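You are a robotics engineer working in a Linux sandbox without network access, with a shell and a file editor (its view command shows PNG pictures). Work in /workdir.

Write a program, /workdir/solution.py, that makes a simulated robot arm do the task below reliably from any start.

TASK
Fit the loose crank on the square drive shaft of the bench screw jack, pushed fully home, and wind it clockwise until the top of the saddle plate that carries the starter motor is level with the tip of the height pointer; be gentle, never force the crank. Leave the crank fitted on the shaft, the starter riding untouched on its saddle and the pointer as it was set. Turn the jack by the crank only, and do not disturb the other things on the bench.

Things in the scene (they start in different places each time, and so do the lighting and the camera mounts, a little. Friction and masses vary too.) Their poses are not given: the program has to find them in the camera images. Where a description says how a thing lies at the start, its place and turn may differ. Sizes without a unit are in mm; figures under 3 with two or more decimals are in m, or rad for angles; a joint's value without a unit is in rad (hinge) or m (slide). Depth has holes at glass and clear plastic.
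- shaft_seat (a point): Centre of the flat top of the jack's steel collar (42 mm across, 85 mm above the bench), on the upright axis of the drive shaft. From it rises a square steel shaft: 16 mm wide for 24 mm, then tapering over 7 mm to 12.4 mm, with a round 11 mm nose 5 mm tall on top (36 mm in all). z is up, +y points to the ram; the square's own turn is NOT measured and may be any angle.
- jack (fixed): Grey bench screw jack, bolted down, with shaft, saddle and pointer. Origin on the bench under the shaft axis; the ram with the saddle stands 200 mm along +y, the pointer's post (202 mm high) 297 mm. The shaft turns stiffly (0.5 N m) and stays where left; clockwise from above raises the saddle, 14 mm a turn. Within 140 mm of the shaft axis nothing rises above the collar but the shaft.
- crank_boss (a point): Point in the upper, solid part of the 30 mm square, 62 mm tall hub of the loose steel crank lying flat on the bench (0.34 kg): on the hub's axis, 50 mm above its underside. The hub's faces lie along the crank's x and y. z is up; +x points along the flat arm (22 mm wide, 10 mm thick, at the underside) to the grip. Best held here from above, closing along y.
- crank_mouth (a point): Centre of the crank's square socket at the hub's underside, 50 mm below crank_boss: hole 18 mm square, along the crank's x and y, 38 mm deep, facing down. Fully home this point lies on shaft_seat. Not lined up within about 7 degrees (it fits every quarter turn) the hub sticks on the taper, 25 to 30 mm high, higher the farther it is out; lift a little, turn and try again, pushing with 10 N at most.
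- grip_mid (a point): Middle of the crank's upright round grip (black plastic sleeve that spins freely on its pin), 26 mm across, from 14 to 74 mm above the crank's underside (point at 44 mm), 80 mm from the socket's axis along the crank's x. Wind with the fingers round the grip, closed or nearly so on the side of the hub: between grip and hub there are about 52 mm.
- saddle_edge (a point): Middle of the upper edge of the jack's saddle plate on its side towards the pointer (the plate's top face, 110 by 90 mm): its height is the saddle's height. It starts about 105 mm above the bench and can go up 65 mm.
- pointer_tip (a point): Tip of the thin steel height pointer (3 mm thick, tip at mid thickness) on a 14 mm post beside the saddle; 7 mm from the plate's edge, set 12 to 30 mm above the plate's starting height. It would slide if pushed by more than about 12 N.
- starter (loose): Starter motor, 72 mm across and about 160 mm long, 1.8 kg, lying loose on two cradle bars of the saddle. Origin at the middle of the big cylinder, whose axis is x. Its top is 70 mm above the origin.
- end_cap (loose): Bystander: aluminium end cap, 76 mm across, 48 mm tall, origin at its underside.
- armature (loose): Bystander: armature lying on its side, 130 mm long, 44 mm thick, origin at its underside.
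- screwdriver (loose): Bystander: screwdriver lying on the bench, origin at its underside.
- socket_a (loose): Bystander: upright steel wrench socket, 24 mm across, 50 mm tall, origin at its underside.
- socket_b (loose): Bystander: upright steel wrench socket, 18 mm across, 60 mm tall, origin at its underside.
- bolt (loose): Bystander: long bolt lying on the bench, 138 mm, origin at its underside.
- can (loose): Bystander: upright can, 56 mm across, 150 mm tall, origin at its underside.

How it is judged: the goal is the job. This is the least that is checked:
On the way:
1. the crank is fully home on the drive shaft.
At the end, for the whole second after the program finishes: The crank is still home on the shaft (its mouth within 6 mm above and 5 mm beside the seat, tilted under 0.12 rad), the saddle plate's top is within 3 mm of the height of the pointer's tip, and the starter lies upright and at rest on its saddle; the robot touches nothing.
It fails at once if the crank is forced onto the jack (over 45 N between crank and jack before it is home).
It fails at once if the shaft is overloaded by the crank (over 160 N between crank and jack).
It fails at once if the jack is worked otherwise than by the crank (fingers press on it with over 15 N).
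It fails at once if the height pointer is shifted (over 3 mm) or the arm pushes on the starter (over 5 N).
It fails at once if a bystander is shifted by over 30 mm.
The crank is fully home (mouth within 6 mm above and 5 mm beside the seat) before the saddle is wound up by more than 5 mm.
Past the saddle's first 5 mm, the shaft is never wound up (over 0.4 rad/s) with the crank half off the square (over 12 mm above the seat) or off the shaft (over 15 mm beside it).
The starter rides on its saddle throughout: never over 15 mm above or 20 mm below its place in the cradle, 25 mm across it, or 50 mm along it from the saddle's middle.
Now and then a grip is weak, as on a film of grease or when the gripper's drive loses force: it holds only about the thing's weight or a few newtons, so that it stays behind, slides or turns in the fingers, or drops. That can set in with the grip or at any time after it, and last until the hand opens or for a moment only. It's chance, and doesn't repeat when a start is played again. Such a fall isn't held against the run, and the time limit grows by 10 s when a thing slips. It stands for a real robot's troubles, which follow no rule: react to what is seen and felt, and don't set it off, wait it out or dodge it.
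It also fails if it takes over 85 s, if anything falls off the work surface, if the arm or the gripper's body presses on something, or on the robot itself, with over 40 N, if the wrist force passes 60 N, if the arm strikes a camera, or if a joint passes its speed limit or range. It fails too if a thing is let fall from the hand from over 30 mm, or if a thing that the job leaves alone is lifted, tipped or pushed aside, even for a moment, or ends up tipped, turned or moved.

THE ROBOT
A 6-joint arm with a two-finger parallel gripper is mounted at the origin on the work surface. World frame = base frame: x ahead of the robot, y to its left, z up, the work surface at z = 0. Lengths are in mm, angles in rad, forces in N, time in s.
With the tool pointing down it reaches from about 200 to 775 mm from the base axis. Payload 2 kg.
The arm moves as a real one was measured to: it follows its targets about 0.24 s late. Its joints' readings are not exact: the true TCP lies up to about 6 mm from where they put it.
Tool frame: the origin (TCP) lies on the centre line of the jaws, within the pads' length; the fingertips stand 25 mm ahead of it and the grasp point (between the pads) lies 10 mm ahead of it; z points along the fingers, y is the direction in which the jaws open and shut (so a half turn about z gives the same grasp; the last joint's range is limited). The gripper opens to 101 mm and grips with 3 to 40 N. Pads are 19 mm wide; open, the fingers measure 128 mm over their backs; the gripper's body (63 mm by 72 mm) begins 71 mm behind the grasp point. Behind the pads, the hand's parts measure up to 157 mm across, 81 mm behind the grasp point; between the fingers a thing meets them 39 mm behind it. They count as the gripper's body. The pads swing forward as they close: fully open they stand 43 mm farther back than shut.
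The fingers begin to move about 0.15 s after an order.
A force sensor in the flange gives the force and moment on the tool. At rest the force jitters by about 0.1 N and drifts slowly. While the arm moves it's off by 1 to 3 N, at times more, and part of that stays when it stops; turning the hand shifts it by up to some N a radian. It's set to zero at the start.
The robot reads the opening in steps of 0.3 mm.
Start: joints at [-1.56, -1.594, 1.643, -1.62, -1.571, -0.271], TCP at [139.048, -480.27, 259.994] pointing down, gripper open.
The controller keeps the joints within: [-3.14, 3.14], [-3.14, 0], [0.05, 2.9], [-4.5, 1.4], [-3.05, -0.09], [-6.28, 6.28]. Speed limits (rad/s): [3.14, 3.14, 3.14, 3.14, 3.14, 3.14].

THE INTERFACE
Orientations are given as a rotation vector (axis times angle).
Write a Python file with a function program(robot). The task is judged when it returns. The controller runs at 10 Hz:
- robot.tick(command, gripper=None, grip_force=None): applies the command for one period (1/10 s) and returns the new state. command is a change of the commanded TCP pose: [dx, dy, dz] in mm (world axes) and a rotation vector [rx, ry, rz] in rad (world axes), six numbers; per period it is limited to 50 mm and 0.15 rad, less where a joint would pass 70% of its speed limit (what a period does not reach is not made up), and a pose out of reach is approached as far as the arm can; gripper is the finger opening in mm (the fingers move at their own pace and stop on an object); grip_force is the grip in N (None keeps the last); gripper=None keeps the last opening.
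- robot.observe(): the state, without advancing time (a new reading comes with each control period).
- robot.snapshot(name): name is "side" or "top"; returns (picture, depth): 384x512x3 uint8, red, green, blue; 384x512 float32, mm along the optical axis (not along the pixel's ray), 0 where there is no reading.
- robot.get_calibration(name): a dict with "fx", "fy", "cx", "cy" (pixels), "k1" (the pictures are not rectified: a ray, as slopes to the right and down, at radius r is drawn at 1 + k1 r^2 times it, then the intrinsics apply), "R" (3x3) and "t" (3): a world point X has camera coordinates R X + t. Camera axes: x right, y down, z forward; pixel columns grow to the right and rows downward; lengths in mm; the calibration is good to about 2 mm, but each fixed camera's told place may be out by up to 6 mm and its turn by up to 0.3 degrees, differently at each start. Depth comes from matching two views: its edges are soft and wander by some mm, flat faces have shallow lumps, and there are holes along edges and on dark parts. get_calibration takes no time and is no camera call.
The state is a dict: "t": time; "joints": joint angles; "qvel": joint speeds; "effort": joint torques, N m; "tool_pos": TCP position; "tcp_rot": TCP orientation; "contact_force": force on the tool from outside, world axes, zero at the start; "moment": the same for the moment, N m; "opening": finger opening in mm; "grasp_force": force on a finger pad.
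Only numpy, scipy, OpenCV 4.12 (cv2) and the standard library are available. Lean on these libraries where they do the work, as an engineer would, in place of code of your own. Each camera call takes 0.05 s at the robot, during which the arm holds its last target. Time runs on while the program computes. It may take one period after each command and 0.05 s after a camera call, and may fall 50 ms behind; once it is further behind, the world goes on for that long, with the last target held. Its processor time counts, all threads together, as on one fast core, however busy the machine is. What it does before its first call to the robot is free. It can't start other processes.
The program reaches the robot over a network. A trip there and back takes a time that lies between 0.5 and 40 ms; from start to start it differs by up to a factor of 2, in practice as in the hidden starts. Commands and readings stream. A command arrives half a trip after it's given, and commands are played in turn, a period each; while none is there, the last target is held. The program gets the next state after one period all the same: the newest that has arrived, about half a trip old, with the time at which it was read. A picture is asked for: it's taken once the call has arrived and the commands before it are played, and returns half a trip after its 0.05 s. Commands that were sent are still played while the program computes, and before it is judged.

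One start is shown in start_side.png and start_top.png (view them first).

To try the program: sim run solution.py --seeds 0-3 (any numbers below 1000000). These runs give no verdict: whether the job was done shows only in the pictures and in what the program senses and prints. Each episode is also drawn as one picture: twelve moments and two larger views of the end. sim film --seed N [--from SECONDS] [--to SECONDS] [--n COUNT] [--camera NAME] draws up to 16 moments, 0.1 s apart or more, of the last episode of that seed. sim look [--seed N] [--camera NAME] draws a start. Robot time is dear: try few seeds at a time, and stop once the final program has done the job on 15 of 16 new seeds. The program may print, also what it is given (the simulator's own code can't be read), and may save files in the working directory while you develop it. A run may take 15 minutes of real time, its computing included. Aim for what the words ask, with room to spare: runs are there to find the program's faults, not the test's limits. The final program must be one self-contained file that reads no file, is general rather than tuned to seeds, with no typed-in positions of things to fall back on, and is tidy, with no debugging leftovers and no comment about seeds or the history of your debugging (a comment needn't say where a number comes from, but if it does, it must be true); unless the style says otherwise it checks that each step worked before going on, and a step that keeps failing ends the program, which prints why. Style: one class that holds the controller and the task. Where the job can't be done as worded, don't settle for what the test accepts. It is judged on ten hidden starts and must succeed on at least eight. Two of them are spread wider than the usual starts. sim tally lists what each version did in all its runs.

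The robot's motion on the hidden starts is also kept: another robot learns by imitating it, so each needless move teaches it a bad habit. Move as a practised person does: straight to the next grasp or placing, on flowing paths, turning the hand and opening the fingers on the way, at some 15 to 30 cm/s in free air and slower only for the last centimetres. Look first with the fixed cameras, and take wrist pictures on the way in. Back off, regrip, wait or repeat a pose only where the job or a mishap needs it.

View /workdir/start_side.png

View /workdir/start_top.png

```bash
cd /workdir; ls -la; sim --help; sim run --help; sim look --help; sim film --help; nproc; python3 -c "import scipy,numpy,cv2;print(scipy.__version__,numpy.__version__,cv2.__version__)"; python3 -c "import matplotlib"
```

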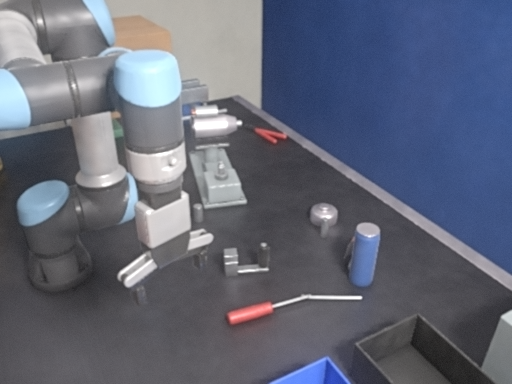

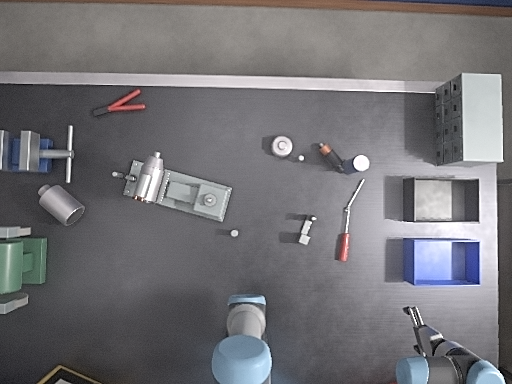

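```text
total 528
drwxr-xr-x  3 agent agent   4096 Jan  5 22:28 .
drwxr-xr-x 23 root  root    4096 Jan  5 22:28 ..
drwxr-xr-x  2 agent agent   4096 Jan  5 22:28 pics
-rw-r--r--  1 agent agent 251677 Jan  1  1970 start_side.png
-rw-r--r--  1 agent agent 270716 Jan  1  1970 start_top.png
usage: sim [-h] {run,look,film,tally} ...

positional arguments:
  {run,look,film,tally}

options:
  -h, --help            show this help message and exit
usage: sim run [-h] [--seeds SEEDS] [--film] program

positional arguments:
  program

options:
  -h, --help     show this help message and exit
  --seeds SEEDS
  --film
usage: sim look [-h] [--seed SEED] [--camera CAMERA]

options:
  -h, --help       show this help message and exit
  --seed SEED
  --camera CAMERA
usage: sim film [-h] [--seed SEED] [--from START] [--to STOP] [--n N]
                [--camera CAMERA]

options:
  -h, --help       show this help message and exit
  --seed SEED
  --from START
  --to STOP
  --n N
  --camera CAMERA
4
1.16.1 2.3.5 4.12.0
Traceback (most recent call last):
  File "<string>", line 1, in <module>
    import matplotlib
ModuleNotFoundError: No module named 'matplotlib'
```

```bash
cd /workdir; mkdir -p data; cat > cap.py <<'E'
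import numpy as np, pickle, time, os
def program(robot):
    d={'state':robot.observe()}
    for n in ('top','side'):
        d[n]=[robot.snapshot(n) for _ in range(4)]
        d[n+'_cal']=robot.get_calibration(n)
    print(d['state'],d['top_cal'],d['side_cal'],robot.observe()['t'])
    tag='%.3f'%d['top_cal']['t'][0]
    print(tag)
    pickle.dump(d,open('data/cap_%s.pkl'%tag,'wb'))
E
sim run cap.py --seeds 0-5; ls data pics
```

```text
seed 0: ran (1.92 s)
  peaks (forces smoothed over 0.04 s; joint_speed as a share of its limit): {'wrist_N': 0.02, 'joint_speed': 0.0}
  printed:
    {'t': 0.0, 'joints': array([-1.5603  , -1.5939  ,  1.6434  , -1.6203  , -1.5708  , -0.271308]), 'qvel': array([ 7.25375873e-05, -4.10206645e-04, -6.01600700e-04,  4.44165815e-04,
           -5.53524750e-04,  1.16786483e-04]), 'effort': array([ 4.88536470e-03, -2.11997529e+01, -2.25292011e+01, -2.41360902e+00,
            4.55383445e-03,  2.98986571e-03]), 'tool_pos': array([ 139.04750248, -480.26978951,  259.99386732]), 'tcp_rot': array([ 2.51139344e+00, -1.88745200e+00, -1.06107177e-06]), 'contact_force': array([0., 0., 0.]), 'moment': array([-4.70849380e-05, -6.62500120e-04,  4.00753212e-04]), 'grasp_force': 0.0, 'opening': 100.776} {'fx': 358.3682821728394, 'fy': 358.3682821728394, 'cx': 254.09548466577914, 'cy': 187.69981881110334, 'k1': -0.029149148019441174, 'R': array([[-0.0073557 , -0.9999709 ,  0.00202428],
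           [-0.99792483,  0.00721113, -0.06398456],
           [ 0.0639681 , -0.00249073, -0.99794884]]), 't': array([  -8.15553599,  548.09780036, 1258.19191844])} {'fx': 477.16131953159334, 'fy': 477.16131953159334, 'cx': 250.98302742576408, 'cy': 183.64387419213028, 'k1': -0.0680635369134611, 'R': array([[ 0.87580867, -0.48259485,  0.00783524],
           [-0.23007911, -0.43170582, -0.87217755],
           [ 0.42429092,  0.76205793, -0.48912669]]), 't': array([-482.46654175,  217.99920689, 1176.15526883])} 0.6083
    -8.156
seed 1: ran (1.91 s)
  peaks (forces smoothed over 0.04 s; joint_speed as a share of its limit): {'wrist_N': 0.02, 'joint_speed': 0.0}
  printed:
    {'t': 0.0, 'joints': array([-1.5603  , -1.5939  ,  1.6434  , -1.6203  , -1.5708  , -0.271296]), 'qvel': array([-3.85382896e-04, -8.74046407e-05, -5.03934155e-04,  6.92203870e-04,
            7.20725017e-04,  6.94576973e-04]), 'effort': array([ 6.51512847e-03, -2.12096081e+01, -2.25254815e+01, -2.41249291e+00,
            1.28587479e-02,  6.98234121e-03]), 'tool_pos': array([ 139.04750248, -480.26978951,  259.99386732]), 'tcp_rot': array([ 2.51138211e+00, -1.88746707e+00, -1.06102323e-06]), 'contact_force': array([0., 0., 0.]), 'moment': array([0.00767875, 0.00511887, 0.00289344]), 'grasp_force': 0.0, 'opening': 100.776} {'fx': 358.3682821728394, 'fy': 358.3682821728394, 'cx': 254.09548466577914, 'cy': 187.69981881110334, 'k1': -0.029149148019441174, 'R': array([[-2.04886978e-02, -9.99789373e-01, -1.19323357e-03],
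           [-9.97151965e-01,  2.05212641e-02, -7.25729756e-02],
           [ 7.25821764e-02, -2.97090563e-04, -9.97362391e-01]]), 't': array([  12.02510025,  541.96457123, 1276.42959539])} {'fx': 477.16131953159334, 'fy': 477.16131953159334, 'cx': 250.98302742576408, 'cy': 183.64387419213028, 'k1': -0.0680635369134611, 'R': array([[ 0.86699326, -0.49778209, -0.02314488],
           [-0.26630692, -0.42357229, -0.86583321],
           [ 0.42119273,  0.75683519, -0.49979713]]), 't': array([-466.24140892,  240.00087479, 1175.85189625])} 0.6
    12.025
seed 2: ran (1.92 s)
  peaks (forces smoothed over 0.04 s; joint_speed as a share of its limit): {'wrist_N': 0.02, 'joint_speed': 0.0}
  printed:
    {'t': 0.0, 'joints': array([-1.5603  , -1.5939  ,  1.6434  , -1.6203  , -1.5708  , -0.271296]), 'qvel': array([-0.00046796, -0.00050084,  0.00048263,  0.00095868,  0.00039986,
           -0.00037013]), 'effort': array([ 4.91236344e-03, -2.12162329e+01, -2.25294948e+01, -2.41375884e+00,
            5.23577926e-03, -5.43001121e-03]), 'tool_pos': array([ 139.04750248, -480.26978951,  259.99386732]), 'tcp_rot': array([ 2.51138211e+00, -1.88746707e+00, -1.06102323e-06]), 'contact_force': array([0., 0., 0.]), 'moment': array([-0.00011788,  0.00111556,  0.00084123]), 'grasp_force': 0.0, 'opening': 100.776} {'fx': 358.3682821728394, 'fy': 358.3682821728394, 'cx': 254.09548466577914, 'cy': 187.69981881110334, 'k1': -0.029149148019441174, 'R': array([[ 0.0121754 , -0.99961576,  0.02490163],
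           [-0.99757175, -0.01385082, -0.06825514],
           [ 0.06857382, -0.02401013, -0.99735708]]), 't': array([ -20.69677491,  548.46699672, 1284.73265133])} {'fx': 477.16131953159334, 'fy': 477.16131953159334, 'cx': 250.98302742576408, 'cy': 183.64387419213028, 'k1': -0.0680635369134611, 'R': array([[ 0.86568295, -0.50048717,  0.01027744],
           [-0.24869255, -0.44779516, -0.85885476],
           [ 0.43444798,  0.74094   , -0.51211607]]), 't': array([-491.40249479,  229.99819742, 1180.0303856 ])} 0.6167
    -20.697
seed 3: ran (2.02 s)
  peaks (forces smoothed over 0.04 s; joint_speed as a share of its limit): {'wrist_N': 0.02, 'joint_speed': 0.0}
  printed:
    {'t': 0.0, 'joints': array([-1.5603  , -1.5939  ,  1.6434  , -1.6203  , -1.5708  , -0.271296]), 'qvel': array([-0.00057701,  0.00012672,  0.000134  ,  0.0010905 , -0.00013219,
           -0.00021462]), 'effort': array([-1.37786151e-03, -2.12273631e+01, -2.25311880e+01, -2.40532719e+00,
            8.78226406e-03, -1.09410650e-03]), 'tool_pos': array([ 139.04750248, -480.26978951,  259.99386732]), 'tcp_rot': array([ 2.51138211e+00, -1.88746707e+00, -1.06102323e-06]), 'contact_force': array([0., 0., 0.]), 'moment': array([-0.00604506,  0.00094682,  0.0046083 ]), 'grasp_force': 0.0, 'opening': 100.776} {'fx': 358.3682821728394, 'fy': 358.3682821728394, 'cx': 254.09548466577914, 'cy': 187.69981881110334, 'k1': -0.029149148019441174, 'R': array([[ 0.02342   , -0.99968753, -0.00873786],
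           [-0.99892642, -0.02305095, -0.04018291],
           [ 0.03996894,  0.00966956, -0.99915413]]), 't': array([   2.18514373,  525.86177173, 1297.9247179 ])} {'fx': 477.16131953159334, 'fy': 477.16131953159334, 'cx': 250.98302742576408, 'cy': 183.64387419213028, 'k1': -0.0680635369134611, 'R': array([[ 0.86831338, -0.49587978,  0.0116244 ],
           [-0.23438631, -0.43085218, -0.8714525 ],
           [ 0.43714407,  0.75396926, -0.49034214]]), 't': array([-469.74779447,  224.30144106, 1160.3533812 ])} 0.7
    2.185
seed 4: ran (1.87 s)
  peaks (forces smoothed over 0.04 s; joint_speed as a share of its limit): {'wrist_N': 0.02, 'joint_speed': 0.0}
  printed:
    {'t': 0.0, 'joints': array([-1.5603  , -1.5939  ,  1.6434  , -1.6203  , -1.5708  , -0.271296]), 'qvel': array([-3.30969131e-04, -4.73293168e-05, -1.26816883e-04,  4.24182744e-04,
           -3.07012066e-04,  2.74303466e-04]), 'effort': array([ 3.60168728e-03, -2.12220641e+01, -2.25312217e+01, -2.41077848e+00,
           -1.48542843e-03, -4.12899202e-03]), 'tool_pos': array([ 139.04750248, -480.26978951,  259.99386732]), 'tcp_rot': array([ 2.51138211e+00, -1.88746707e+00, -1.06102323e-06]), 'contact_force': array([0., 0., 0.]), 'moment': array([ 0.00107235, -0.00200564,  0.00938543]), 'grasp_force': 0.0, 'opening': 100.776} {'fx': 358.3682821728394, 'fy': 358.3682821728394, 'cx': 254.09548466577914, 'cy': 187.69981881110334, 'k1': -0.029149148019441174, 'R': array([[ 0.01332858, -0.99977006, -0.01679784],
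           [-0.99683366, -0.01196866, -0.07860919],
           [ 0.07839006,  0.0177924 , -0.99676398]]), 't': array([   5.01335852,  552.2621696 , 1274.10525899])} {'fx': 477.16131953159334, 'fy': 477.16131953159334, 'cx': 250.98302742576408, 'cy': 183.64387419213028, 'k1': -0.0680635369134611, 'R': array([[ 8.90102549e-01, -4.55760244e-01, -2.29374122e-04],
           [-2.30270452e-01, -4.49285173e-01, -8.63202382e-01],
           [ 3.93310274e-01,  7.68391459e-01, -5.04857994e-01]]), 't': array([-467.21404062,  215.86493347, 1213.79709279])} 0.5667
    5.013
seed 5: ran (1.91 s)
  peaks (forces smoothed over 0.04 s; joint_speed as a share of its limit): {'wrist_N': 0.02, 'joint_speed': 0.0}
  printed:
    {'t': 0.0, 'joints': array([-1.5603  , -1.5939  ,  1.6434  , -1.6203  , -1.5708  , -0.271308]), 'qvel': array([-7.86597344e-05,  4.94725498e-04, -2.61301628e-04,  1.28735601e-04,
            2.02709114e-04,  1.06374883e-04]), 'effort': array([ 4.34507871e-03, -2.12358384e+01, -2.25387493e+01, -2.40731452e+00,
           -3.50255058e-03,  3.48259429e-03]), 'tool_pos': array([ 139.04750248, -480.26978951,  259.99386732]), 'tcp_rot': array([ 2.51139344e+00, -1.88745200e+00, -1.06107177e-06]), 'contact_force': array([0., 0., 0.]), 'moment': array([-0.00903245, -0.00317681, -0.00077059]), 'grasp_force': 0.0, 'opening': 100.776} {'fx': 358.3682821728394, 'fy': 358.3682821728394, 'cx': 254.09548466577914, 'cy': 187.69981881110334, 'k1': -0.029149148019441174, 'R': array([[-0.01614478, -0.99972827,  0.01681454],
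           [-0.99816777,  0.01513425, -0.05858382],
           [ 0.05831342, -0.01772956, -0.99814088]]), 't': array([  -1.951074  ,  535.04485583, 1273.15533336])} {'fx': 477.16131953159334, 'fy': 477.16131953159334, 'cx': 250.98302742576408, 'cy': 183.64387419213028, 'k1': -0.0680635369134611, 'R': array([[ 0.86405488, -0.50285957, -0.02326829],
           [-0.26168425, -0.40920054, -0.87411457],
           [ 0.43003548,  0.7613719 , -0.48516215]]), 't': array([-457.32579768,  259.1032104 , 1180.71394926])} 0.6
    -1.951
6 run
data:
cap_-1.951.pkl
cap_-20.697.pkl
cap_-8.156.pkl
cap_12.025.pkl
cap_2.185.pkl
cap_5.013.pkl

pics:
```

```bash
cd /workdir; i=0; for t in -8.156 12.025 -20.697 2.185 5.013 -1.951; do mv data/cap_$t.pkl data/s$i.pkl; i=$((i+1)); done
cat > v.py <<'E'
import numpy as np, cv2, pickle
def load(i): return pickle.load(open(f'data/s{i}.pkl','rb'))
def cloud(dep,c):
    v,u=np.mgrid[:384,:512]
    K=np.array([[c['fx'],0,c['cx']],[0,c['fy'],c['cy']],[0,0,1]])
    p=cv2.undistortPoints(np.stack([u,v],-1).reshape(-1,1,2).astype(float),K,np.array([c['k1'],0,0,0])).reshape(384,512,2)
    P=np.dstack([p,np.ones((384,512))])*dep[...,None]
    return (P-c['t'])@c['R']
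def proj(X,c):
    P=np.asarray(X,float)@c['R'].T+c['t']; p=P[...,:2]/P[...,2:]
    p=p*(1+c['k1']*(p**2).sum(-1,keepdims=True))
    return p*[c['fx'],c['fy']]+[c['cx'],c['cy']]
def hcol(dep,c,zmax=220):
    z=cloud(dep,c)[...,2]
    im=cv2.applyColorMap(np.clip((z+10)/(zmax+10)*255,0,255).astype(np.uint8),cv2.COLORMAP_TURBO); im[dep==0]=0
    return im
E
python3 -c "
from v import *
for n in ('top','side'):
  ims=[load(i)[n][0][0][...,::-1] for i in range(6)]
  cv2.imwrite(f'pics/all_{n}.png',np.vstack([np.hstack(ims[:3]),np.hstack(ims[3:])]))
d=load(0)
r=[]
for n,(a,b,c_,e) in (('top',(120,270,90,390)),('side',(90,290,130,330))):
  im,dep=d[n][0]
  o=[cv2.resize(x[a:b,c_:e],None,fx=4,fy=4,interpolation=cv2.INTER_NEAREST) for x in (im[...,::-1],hcol(dep,d[n+'_cal']))]
  cv2.imwrite(f'pics/z_{n}.png',np.vstack(o) if n=='top' else np.hstack(o))
"
```

View /workdir/pics/all_top.png

View /workdir/pics/all_side.png

View /workdir/pics/z_top.png

View /workdir/pics/z_side.png

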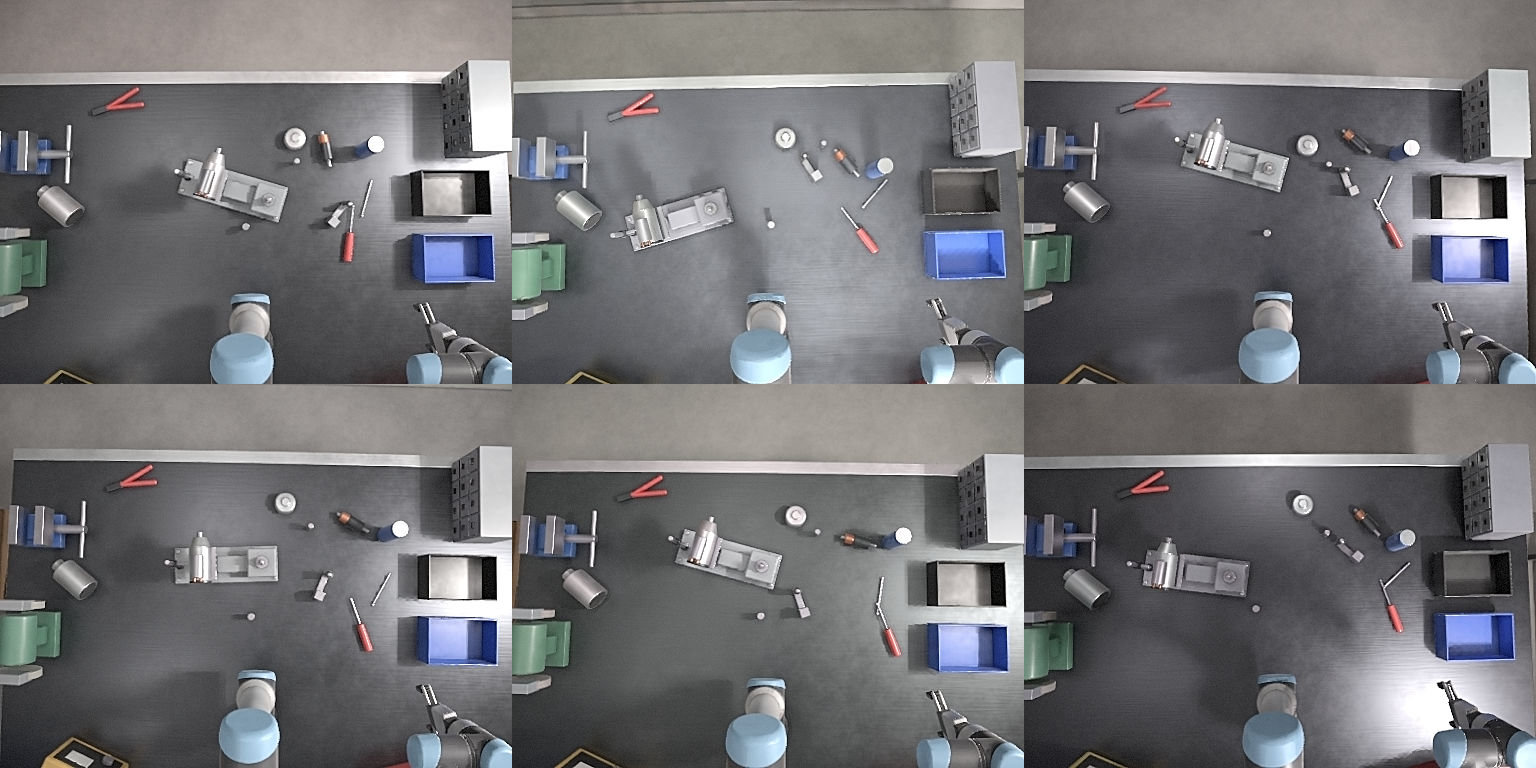

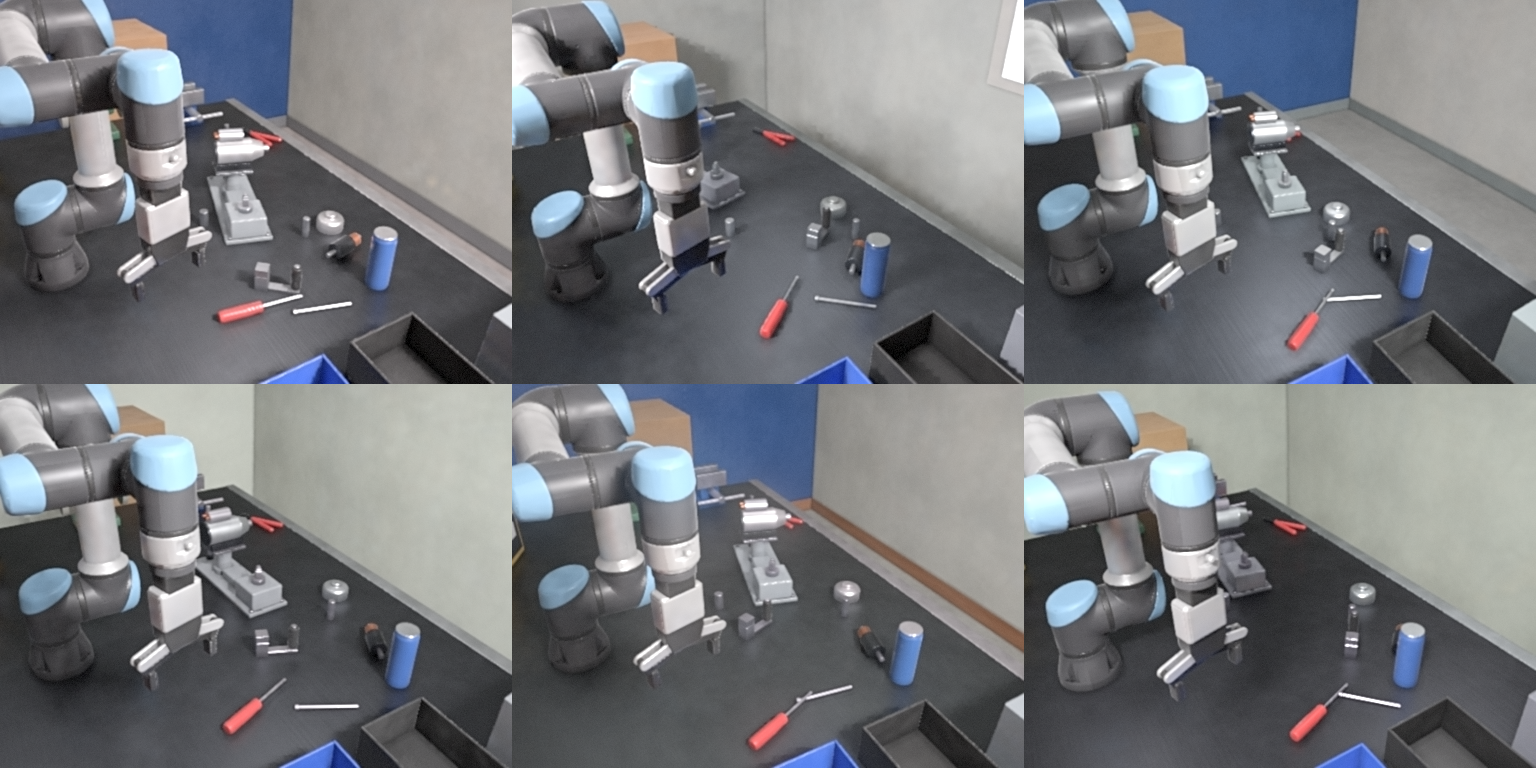

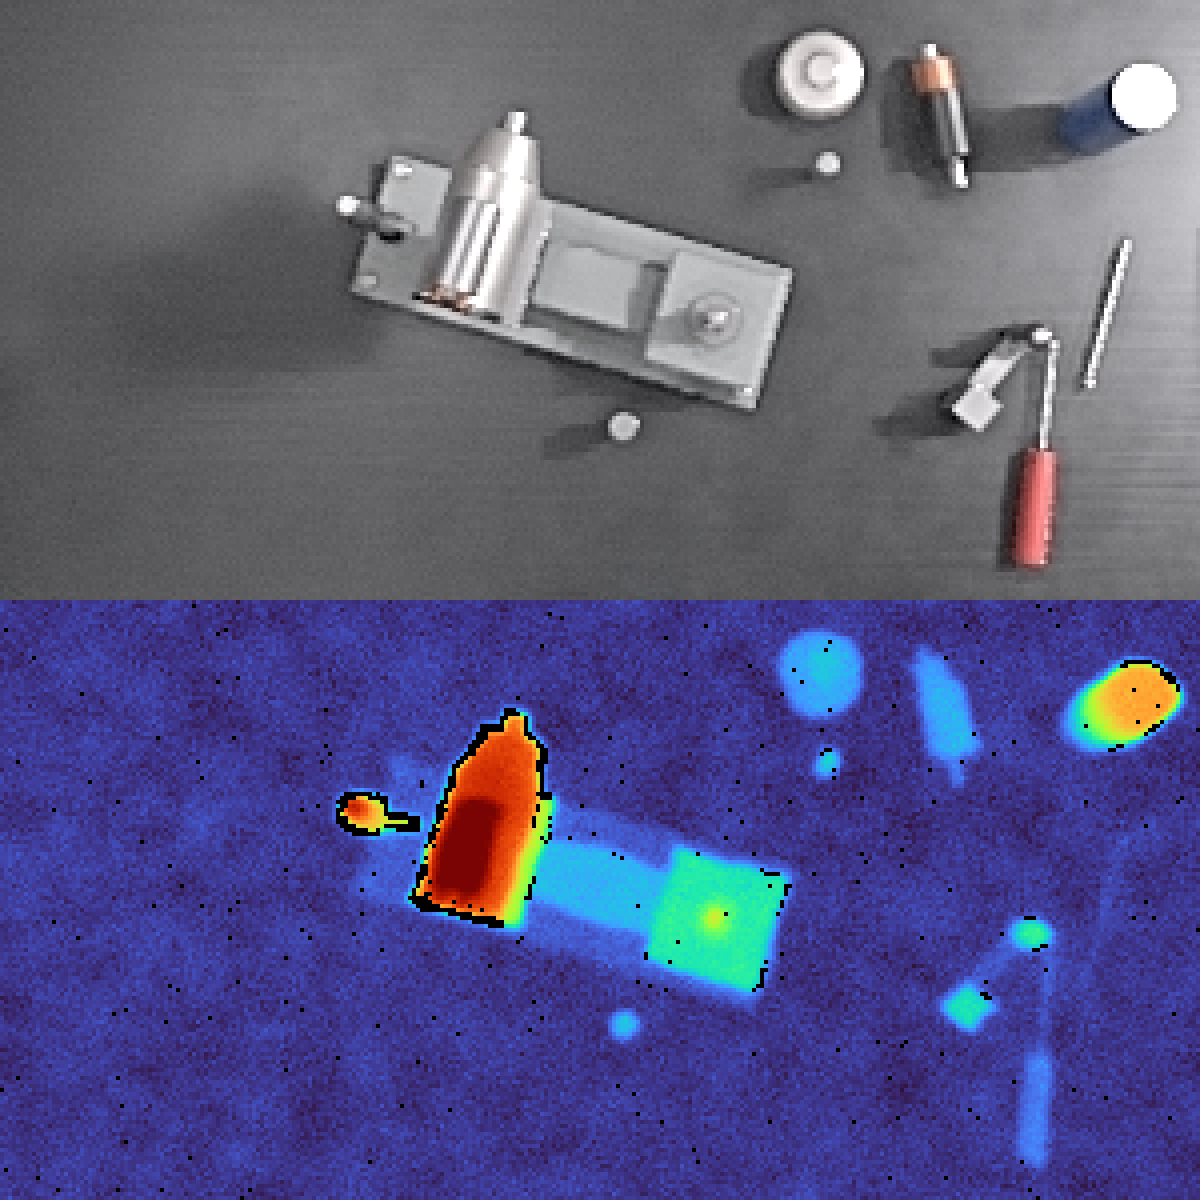

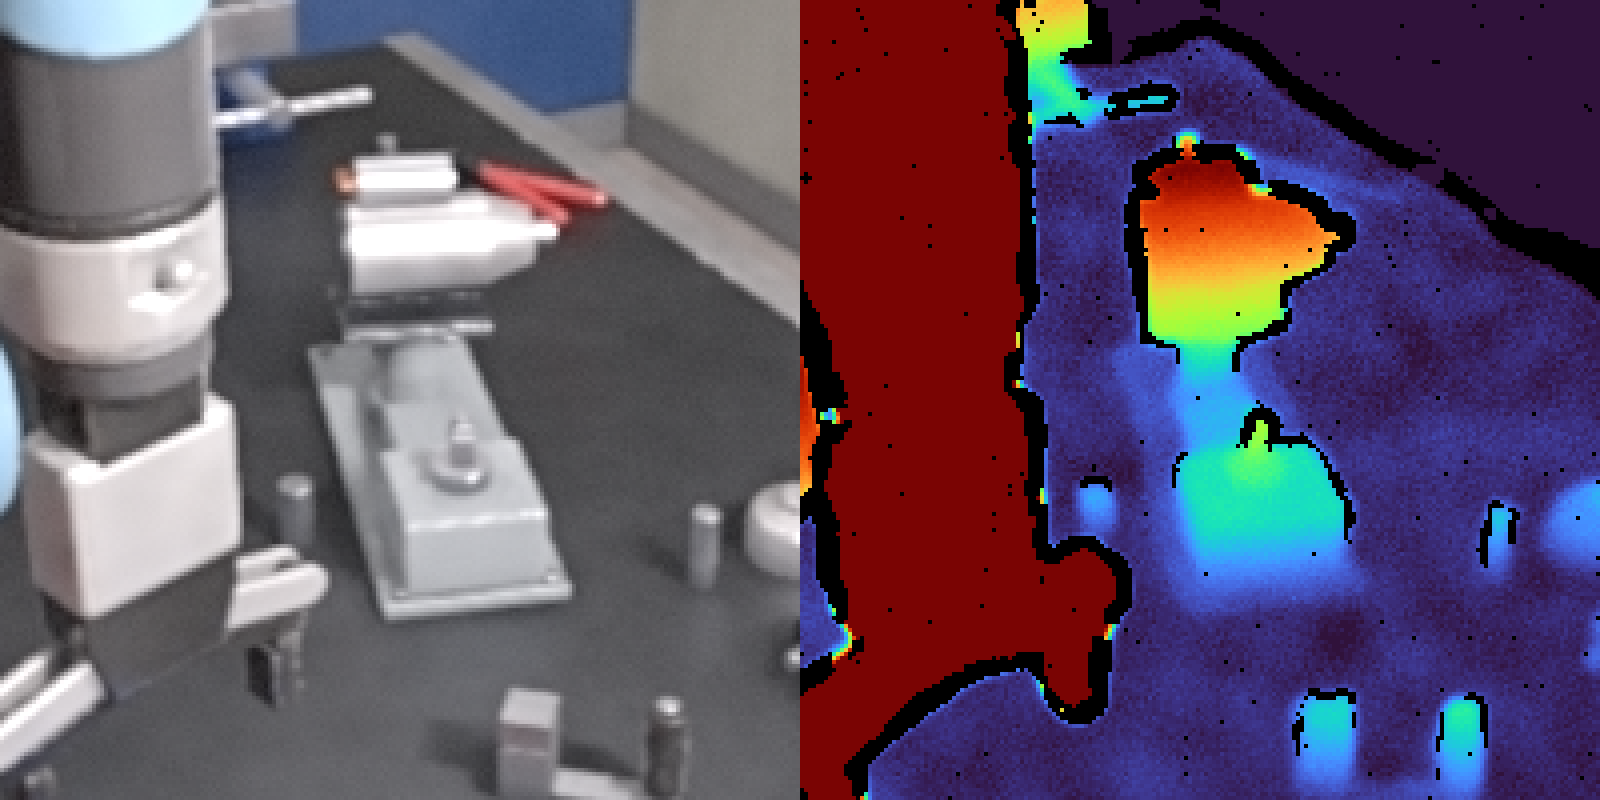

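```bash
cd /workdir; python3 -c "
from v import *
np.set_printoptions(linewidth=250,precision=0,suppress=True)
P=[(177,171),(613-512,235),(1177-1024,140),(167,563-384),(671-512,538-384),(1130-1024,564-384)]
rows=[]
for i,(u,v) in enumerate(P):
  d=load(i);c=d['top_cal']
  im=np.mean([x[0] for x in d['top']],0).astype(np.uint8)
  s=np.s_[v-10:v+14,u-6:u+26]
  o=[im[...,::-1][s]]+[hcol(d['top'][k][1],c)[s] for k in range(3)]
  rows.append(np.hstack([cv2.resize(x,None,fx=11,fy=11,interpolation=cv2.INTER_NEAREST) for x in o]))
  if i<2:
    for k in range(2):
      z=cloud(d['top'][k][1],c)[...,2]; z[d['top'][k][1]==0]=-1
      print(z[v-5:v+8,u-4:u+24].astype(int))
  D=np.array([x[1] for x in d['top']]);print(np.std(D[:,240:280,100:200].astype(float)[:,(D[:,240:280,100:200]>0).all(0)],0,ddof=1).mean())
cv2.imwrite('pics/a.png',np.vstack(rows))
"; sim look --seed 0; sim look --seed 0 --camera foo
```

View /workdir/pics/a.png

```text
[[  3   7   5   2  12   6   3   7   2   4   4   0   3   6  10  10  14   8  11  15  11   7  -1   6  11  16  16  27]
 [  3   3   8   9  17  27  27  33  25  22  15  13   6   8   9  13  12  14  16   9   9  17  11  14  13  15  12  37]
 [  5  10  22  -1  -1  -1  -1  -1  -1  -1  46  -1  29  21  16  16  13  10  15   9  11  13  11  10  10  10  21  47]
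 [  9  20  -1  -1  -1  -1 155 142 123  -1  -1  -1  -1  -1  22  17  14   4  10  11  12   9  15  16  18  13  24  59]
 [  9  -1  -1  -1 183 187 183 171 159 139 122 113  -1  -1  32  10   8  13  13   9  20  10  13  16  14  17  41  -1]
 [ 13  49  -1  -1 196 202 194 184 173 156 140 132 117  -1  41  18  14  16  13  12  17  14  16  15  14  21  -1  -1]
 [ 14  -1  -1 172 192 192 197 182 176 159 148 141 127  -1  53  30  27  24  21  19  18  18  17  16  17  24  -1  -1]
 [ 15  -1 121 158 178 186 184 175 170 156 148 138 126  -1  -1  -1  -1  -1  -1  34  30  30  21  11  17  35  -1  -1]
 [ 16  -1  -1  -1 152 165 171 164 160 154 145 137 132 122  -1  -1  -1  -1  -1  -1  -1  -1  31  18  19  45  -1  -1]
 [  9  -1  -1  -1 124 146 152 154 151 143 140 138 126 123 123 120 120 114 110  -1  -1  -1  45  25  24  62  -1 162]
 [  2   5  -1  -1  -1  -1 124 137 134 141 140 124 109  -1  -1  -1  -1  -1  -1  -1  -1  -1  54  27  33  -1 129 170]
 [ -1   3  12  -1  -1  -1  -1  -1  -1 118 118  -1  89  67  62  62  -1  -1  -1  -1  -1  -1  38  23  44  -1  -1 185]
 [  3   2   2   5  15  -1  -1  -1  -1  -1  -1  -1  50  42  38  34  30  38  38  37  34  30  24  23  -1  -1 169 195]]
[[  8   2   2   5   5   2   6   4   4   3  -3  -2   4   4  13   9  11  12  11  14  13  13  10  14  13  15  16  31]
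 [  3  -2   8   6  10  16  14  13  12  12  10   5   4   9  14  13  16  10   6  13   9   6  17  14  10  13  19  45]
 [  2   4  -1  23  43  -1  -1  -1  -1  -1  -1  29  24  18  10  12  10  12  11  18  14  16  17  14  15  14  25  50]
 [  5   6  -1  -1  -1  -1 142 138 131  -1  -1  -1  -1  46  27  12  12  12  13  10  14  11  15   9  12  17  30  70]
 [  2  27  -1  -1 170 186 187 175 163 145 136 122  -1  -1  39  19  16  15  18  12  15  13  10  13  14  22  45  88]
 [  9  -1  -1 169 197 203 190 184 170 156 147 134 113  -1  46  30  20  20  21  18  19  14  16  13  19  18  53  -1]
 [ 21  -1  -1 170 187 192 185 178 166 159 150 136 125  -1  -1  53  44  35  33  28  26  20  23  17  13  28  61  -1]
 [ 16  -1 109 140 163 174 176 166 157 150 142 137 128 113  -1  -1  -1  -1  57  50  48  38  30  20  15  35  -1 133]
 [ 11  -1  -1  -1 125 142 153 149 148 144 138 135 126 119 115 113 110  -1  -1  -1  -1  -1  50  22  22  39  -1 149]
 [  1   6  21  44  -1 108 116 125 127 134 132 121 110 108 112 113 115 118 116 112 110  -1  -1  35  25  45 101 160]
 [ -1   3   5  18  33  -1  -1  -1  -1  -1  -1  -1  82  72  -1  -1  90  -1  -1 110 106  92  -1  37  28  55  -1 169]
 [  1   6   2   2  10  19  33  -1  -1  -1  -1  -1  51  44  44  43  49  -1  -1  -1  -1  -1  -1  27  34  -1 136 180]
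 [ -2   1   1  -4   7   4  12  13  23  33  39  39  34  25  28  27  27  26  23  31  24  29  21  25  51  -1 151 188]]
2.5015367636870516
[[  0   0   3   3   1  -5   1   3   8  18  33  -1  -1  -1  -1  -1  -1  -1  -1  28  -1  -1  -1  -1  -1 108 132 174]
 [ -5   5   0  10   9  17   8  13  25  -1  -1  -1  -1 109 113 111  -1  -1  -1  -1  -1  -1 102 106  99  97  -1  -1]
 [  7  13  38  -1  -1  -1  -1  -1  -1  -1  -1 132 130 133 128 129 115 112 100 102 105 112 109 102  -1  75  -1  -1]
 [ 14  -1  -1  -1  -1  -1  -1  -1 129  -1 149 148 145 139 135 133 126 121 119 117 111  -1  -1  -1  60  45  55  -1]
 [ 13  -1  -1  -1 185 185 179 177 170 169 161 160 148 143 134 131 126 119 104  96  88  79  66  54  41  32  38  -1]
 [  9  -1  -1  -1 182 183 176 177 173 166 160 151 147 139 137 128 119 103  83  -1  49  -1  36  33  33  24  28  64]
 [  4  16  -1  -1  -1  -1  -1  -1  -1  -1 131 133 124 119 104  -1  -1  -1  43  25  13  17  19  19  20  20  20  46]
 [  0   4  18  -1  -1  -1  -1  -1  -1  -1  -1  -1  -1  -1  -1  -1  -1  21  13   8   3  16  10  19  18   9  17  27]
 [  4   3  10  16  -1  -1  24  27  25  -1  -1  -1  -1  25  18  12   8   8   9   1   9   8  13  16  14  -1  12  24]
 [  4   2   3   4  12   3   7   9  10  13  12  17   9   7   5   3   4   4   5   1   3  10   8  16  20  17  12  23]
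 [  4   9   6   9   3   5   2   6   5   6   8   5   2   2   2   5   7   1   8   1  10   9  10  12  14  16  15  19]
 [  5   9   4   6   6   4   5   7   7   2   3   2   4   2   2   6   3   3   7   3   3   6  13  10  14  12  14  18]
 [  4   6   9   5   5   3   8   3   2   9   6   1   3   9   3   1   1   0   3   8   1   3   6   9  13  10  13  14]]
[[  1   6   3   1   0   1   0   5   7  11  22  28  36  37  36  37  32  21  15  25  -1  -1  76  86  98 102 133  -1]
 [ -3   5   8  10   2   5   4  22  32  -1  -1  62  71  82  78  78  71  53  -1  -1  -1  91  99 105  99  93  -1  -1]
 [  3  22  -1  -1  -1  -1  -1  -1  -1  -1  -1 105 111 112 115 111 103  96  92  94 104 112 107 102  81  69  -1  -1]
 [ 10  -1  -1  -1  -1  -1  -1  -1  -1  -1 132 130 134 132 126 127 123 118 118 112 110 104  94  72  54  42  -1  -1]
 [ -1  -1  -1 179 174  -1  -1  -1  -1 153 153 149 143 139 130 127 125 125 110 102  89  76  55  42  35  29  40  -1]
 [ 15  -1  -1 185 192 188 179 172 165 164 155 149 142 136 131 125 118 110  89  -1  43  34  34  23  29  21  28  -1]
 [  8  41  -1 156 167 163 157  -1  -1 152 149 140 135 130 120 112 100  83  -1  31  14   9  18  15  17  16  20  53]
 [ -2  20  -1  97 107 101  -1 102  -1  -1 119 119 107  -1  -1  -1  47  34  27   8   8   8  11  11  19  16  17  36]
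 [  0   4  24  39  45  38  38  45  -1  -1  -1  -1  -1  -1  26  17  13   4   4   5   0   1  10  14  11  12  18  26]
 [  0   3   9  12   6   5   9   9  18  25  -1  22   9   9   9   4   5   3   2   9   0   1   9   9   9  17  16  23]
 [  1  -2   6   6   2   0  -2   6   1   0   5   3   0   5   5   7   3   4   1   7   1   3   5  11  17  10  14  16]
 [  3   4  -5   2   1   0   4   2   4   5  -1   4  -2   1   3  -1  -4  -2   0   3   0   2   0   5  10  15  13  16]
 [  0   6  -3   2   2   3   4   0   0   5   0   3   2   5   2   4  -1   1   5   0   1   4   3   9  10  18  10  15]]
2.645240431538142
2.528633214867608
2.5738179040338856
2.6350818591435208
2.532400140570185
picture: /workdir/pics/look_1.png
refused: cameras: side, top
```

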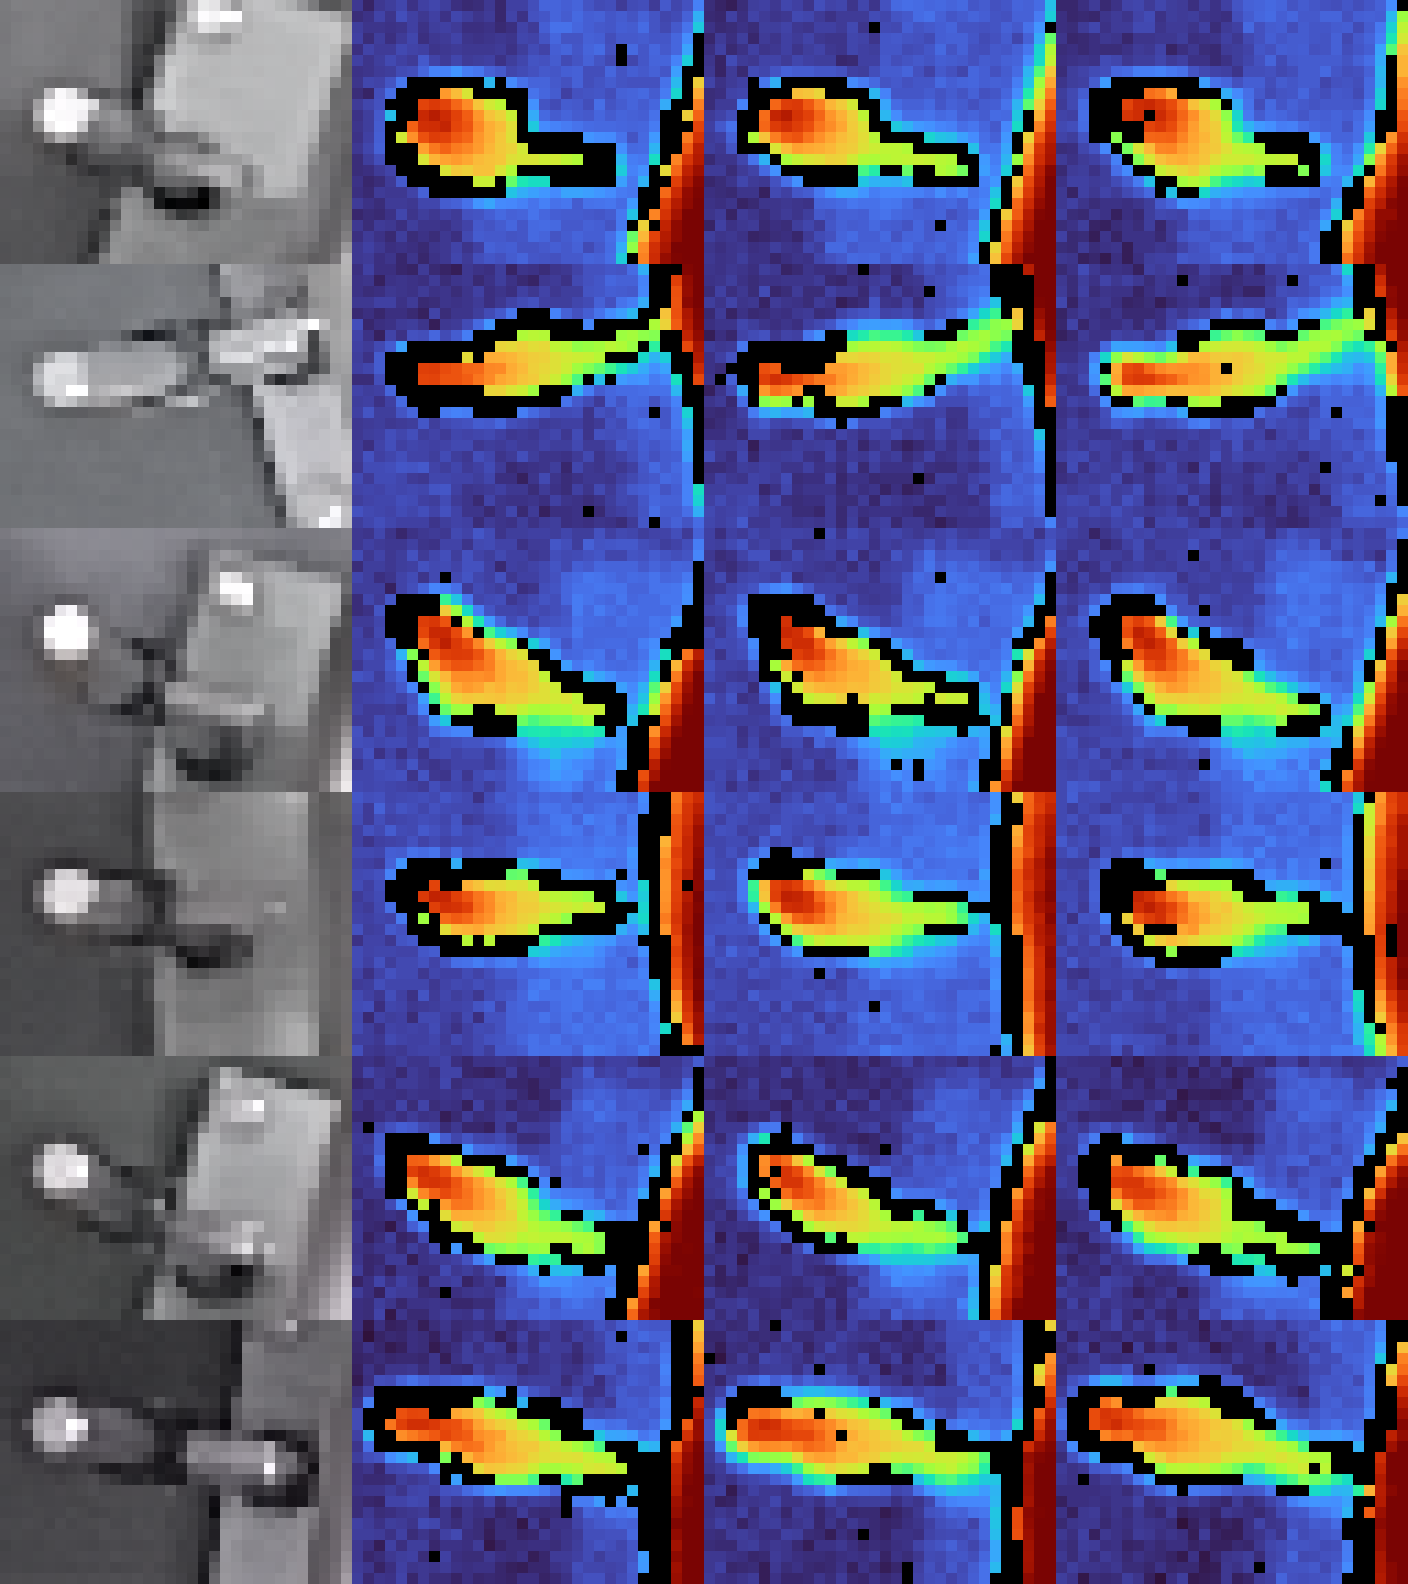

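View /workdir/pics/look_1.png

```bash
cd /workdir; sed -i "s/range(4)/range(40 if n=='top' else 10)/; /d\['state'\],d/d" cap.py; sim run cap.py --seeds 0 --film; mv data/cap_-8.156.pkl data/s0.pkl; ls pics
```

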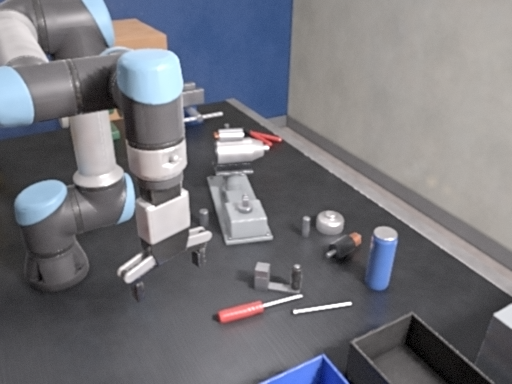

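```text
seed 0: stopped at 3.85 s: the program stopped with an error, or used up its computing time (3.85 s)
  peaks (forces smoothed over 0.04 s; joint_speed as a share of its limit): {'wrist_N': 0.02, 'joint_speed': 0.0}
  printed:
    Traceback (most recent call last):
      File "/workdir/cap.py", line 9, in program
        pickle.dump(d,open('data/cap_%s.pkl'%tag,'wb'))
        ~~~~~~~~~~~^^^^^^^^^^^^^^^^^^^^^^^^^^^^^^^^^^^^
    OSError: [Errno 27] File too large
    -8.156
1 run
a.png
all_side.png
all_top.png
look_1.png
z_side.png
z_top.png
```

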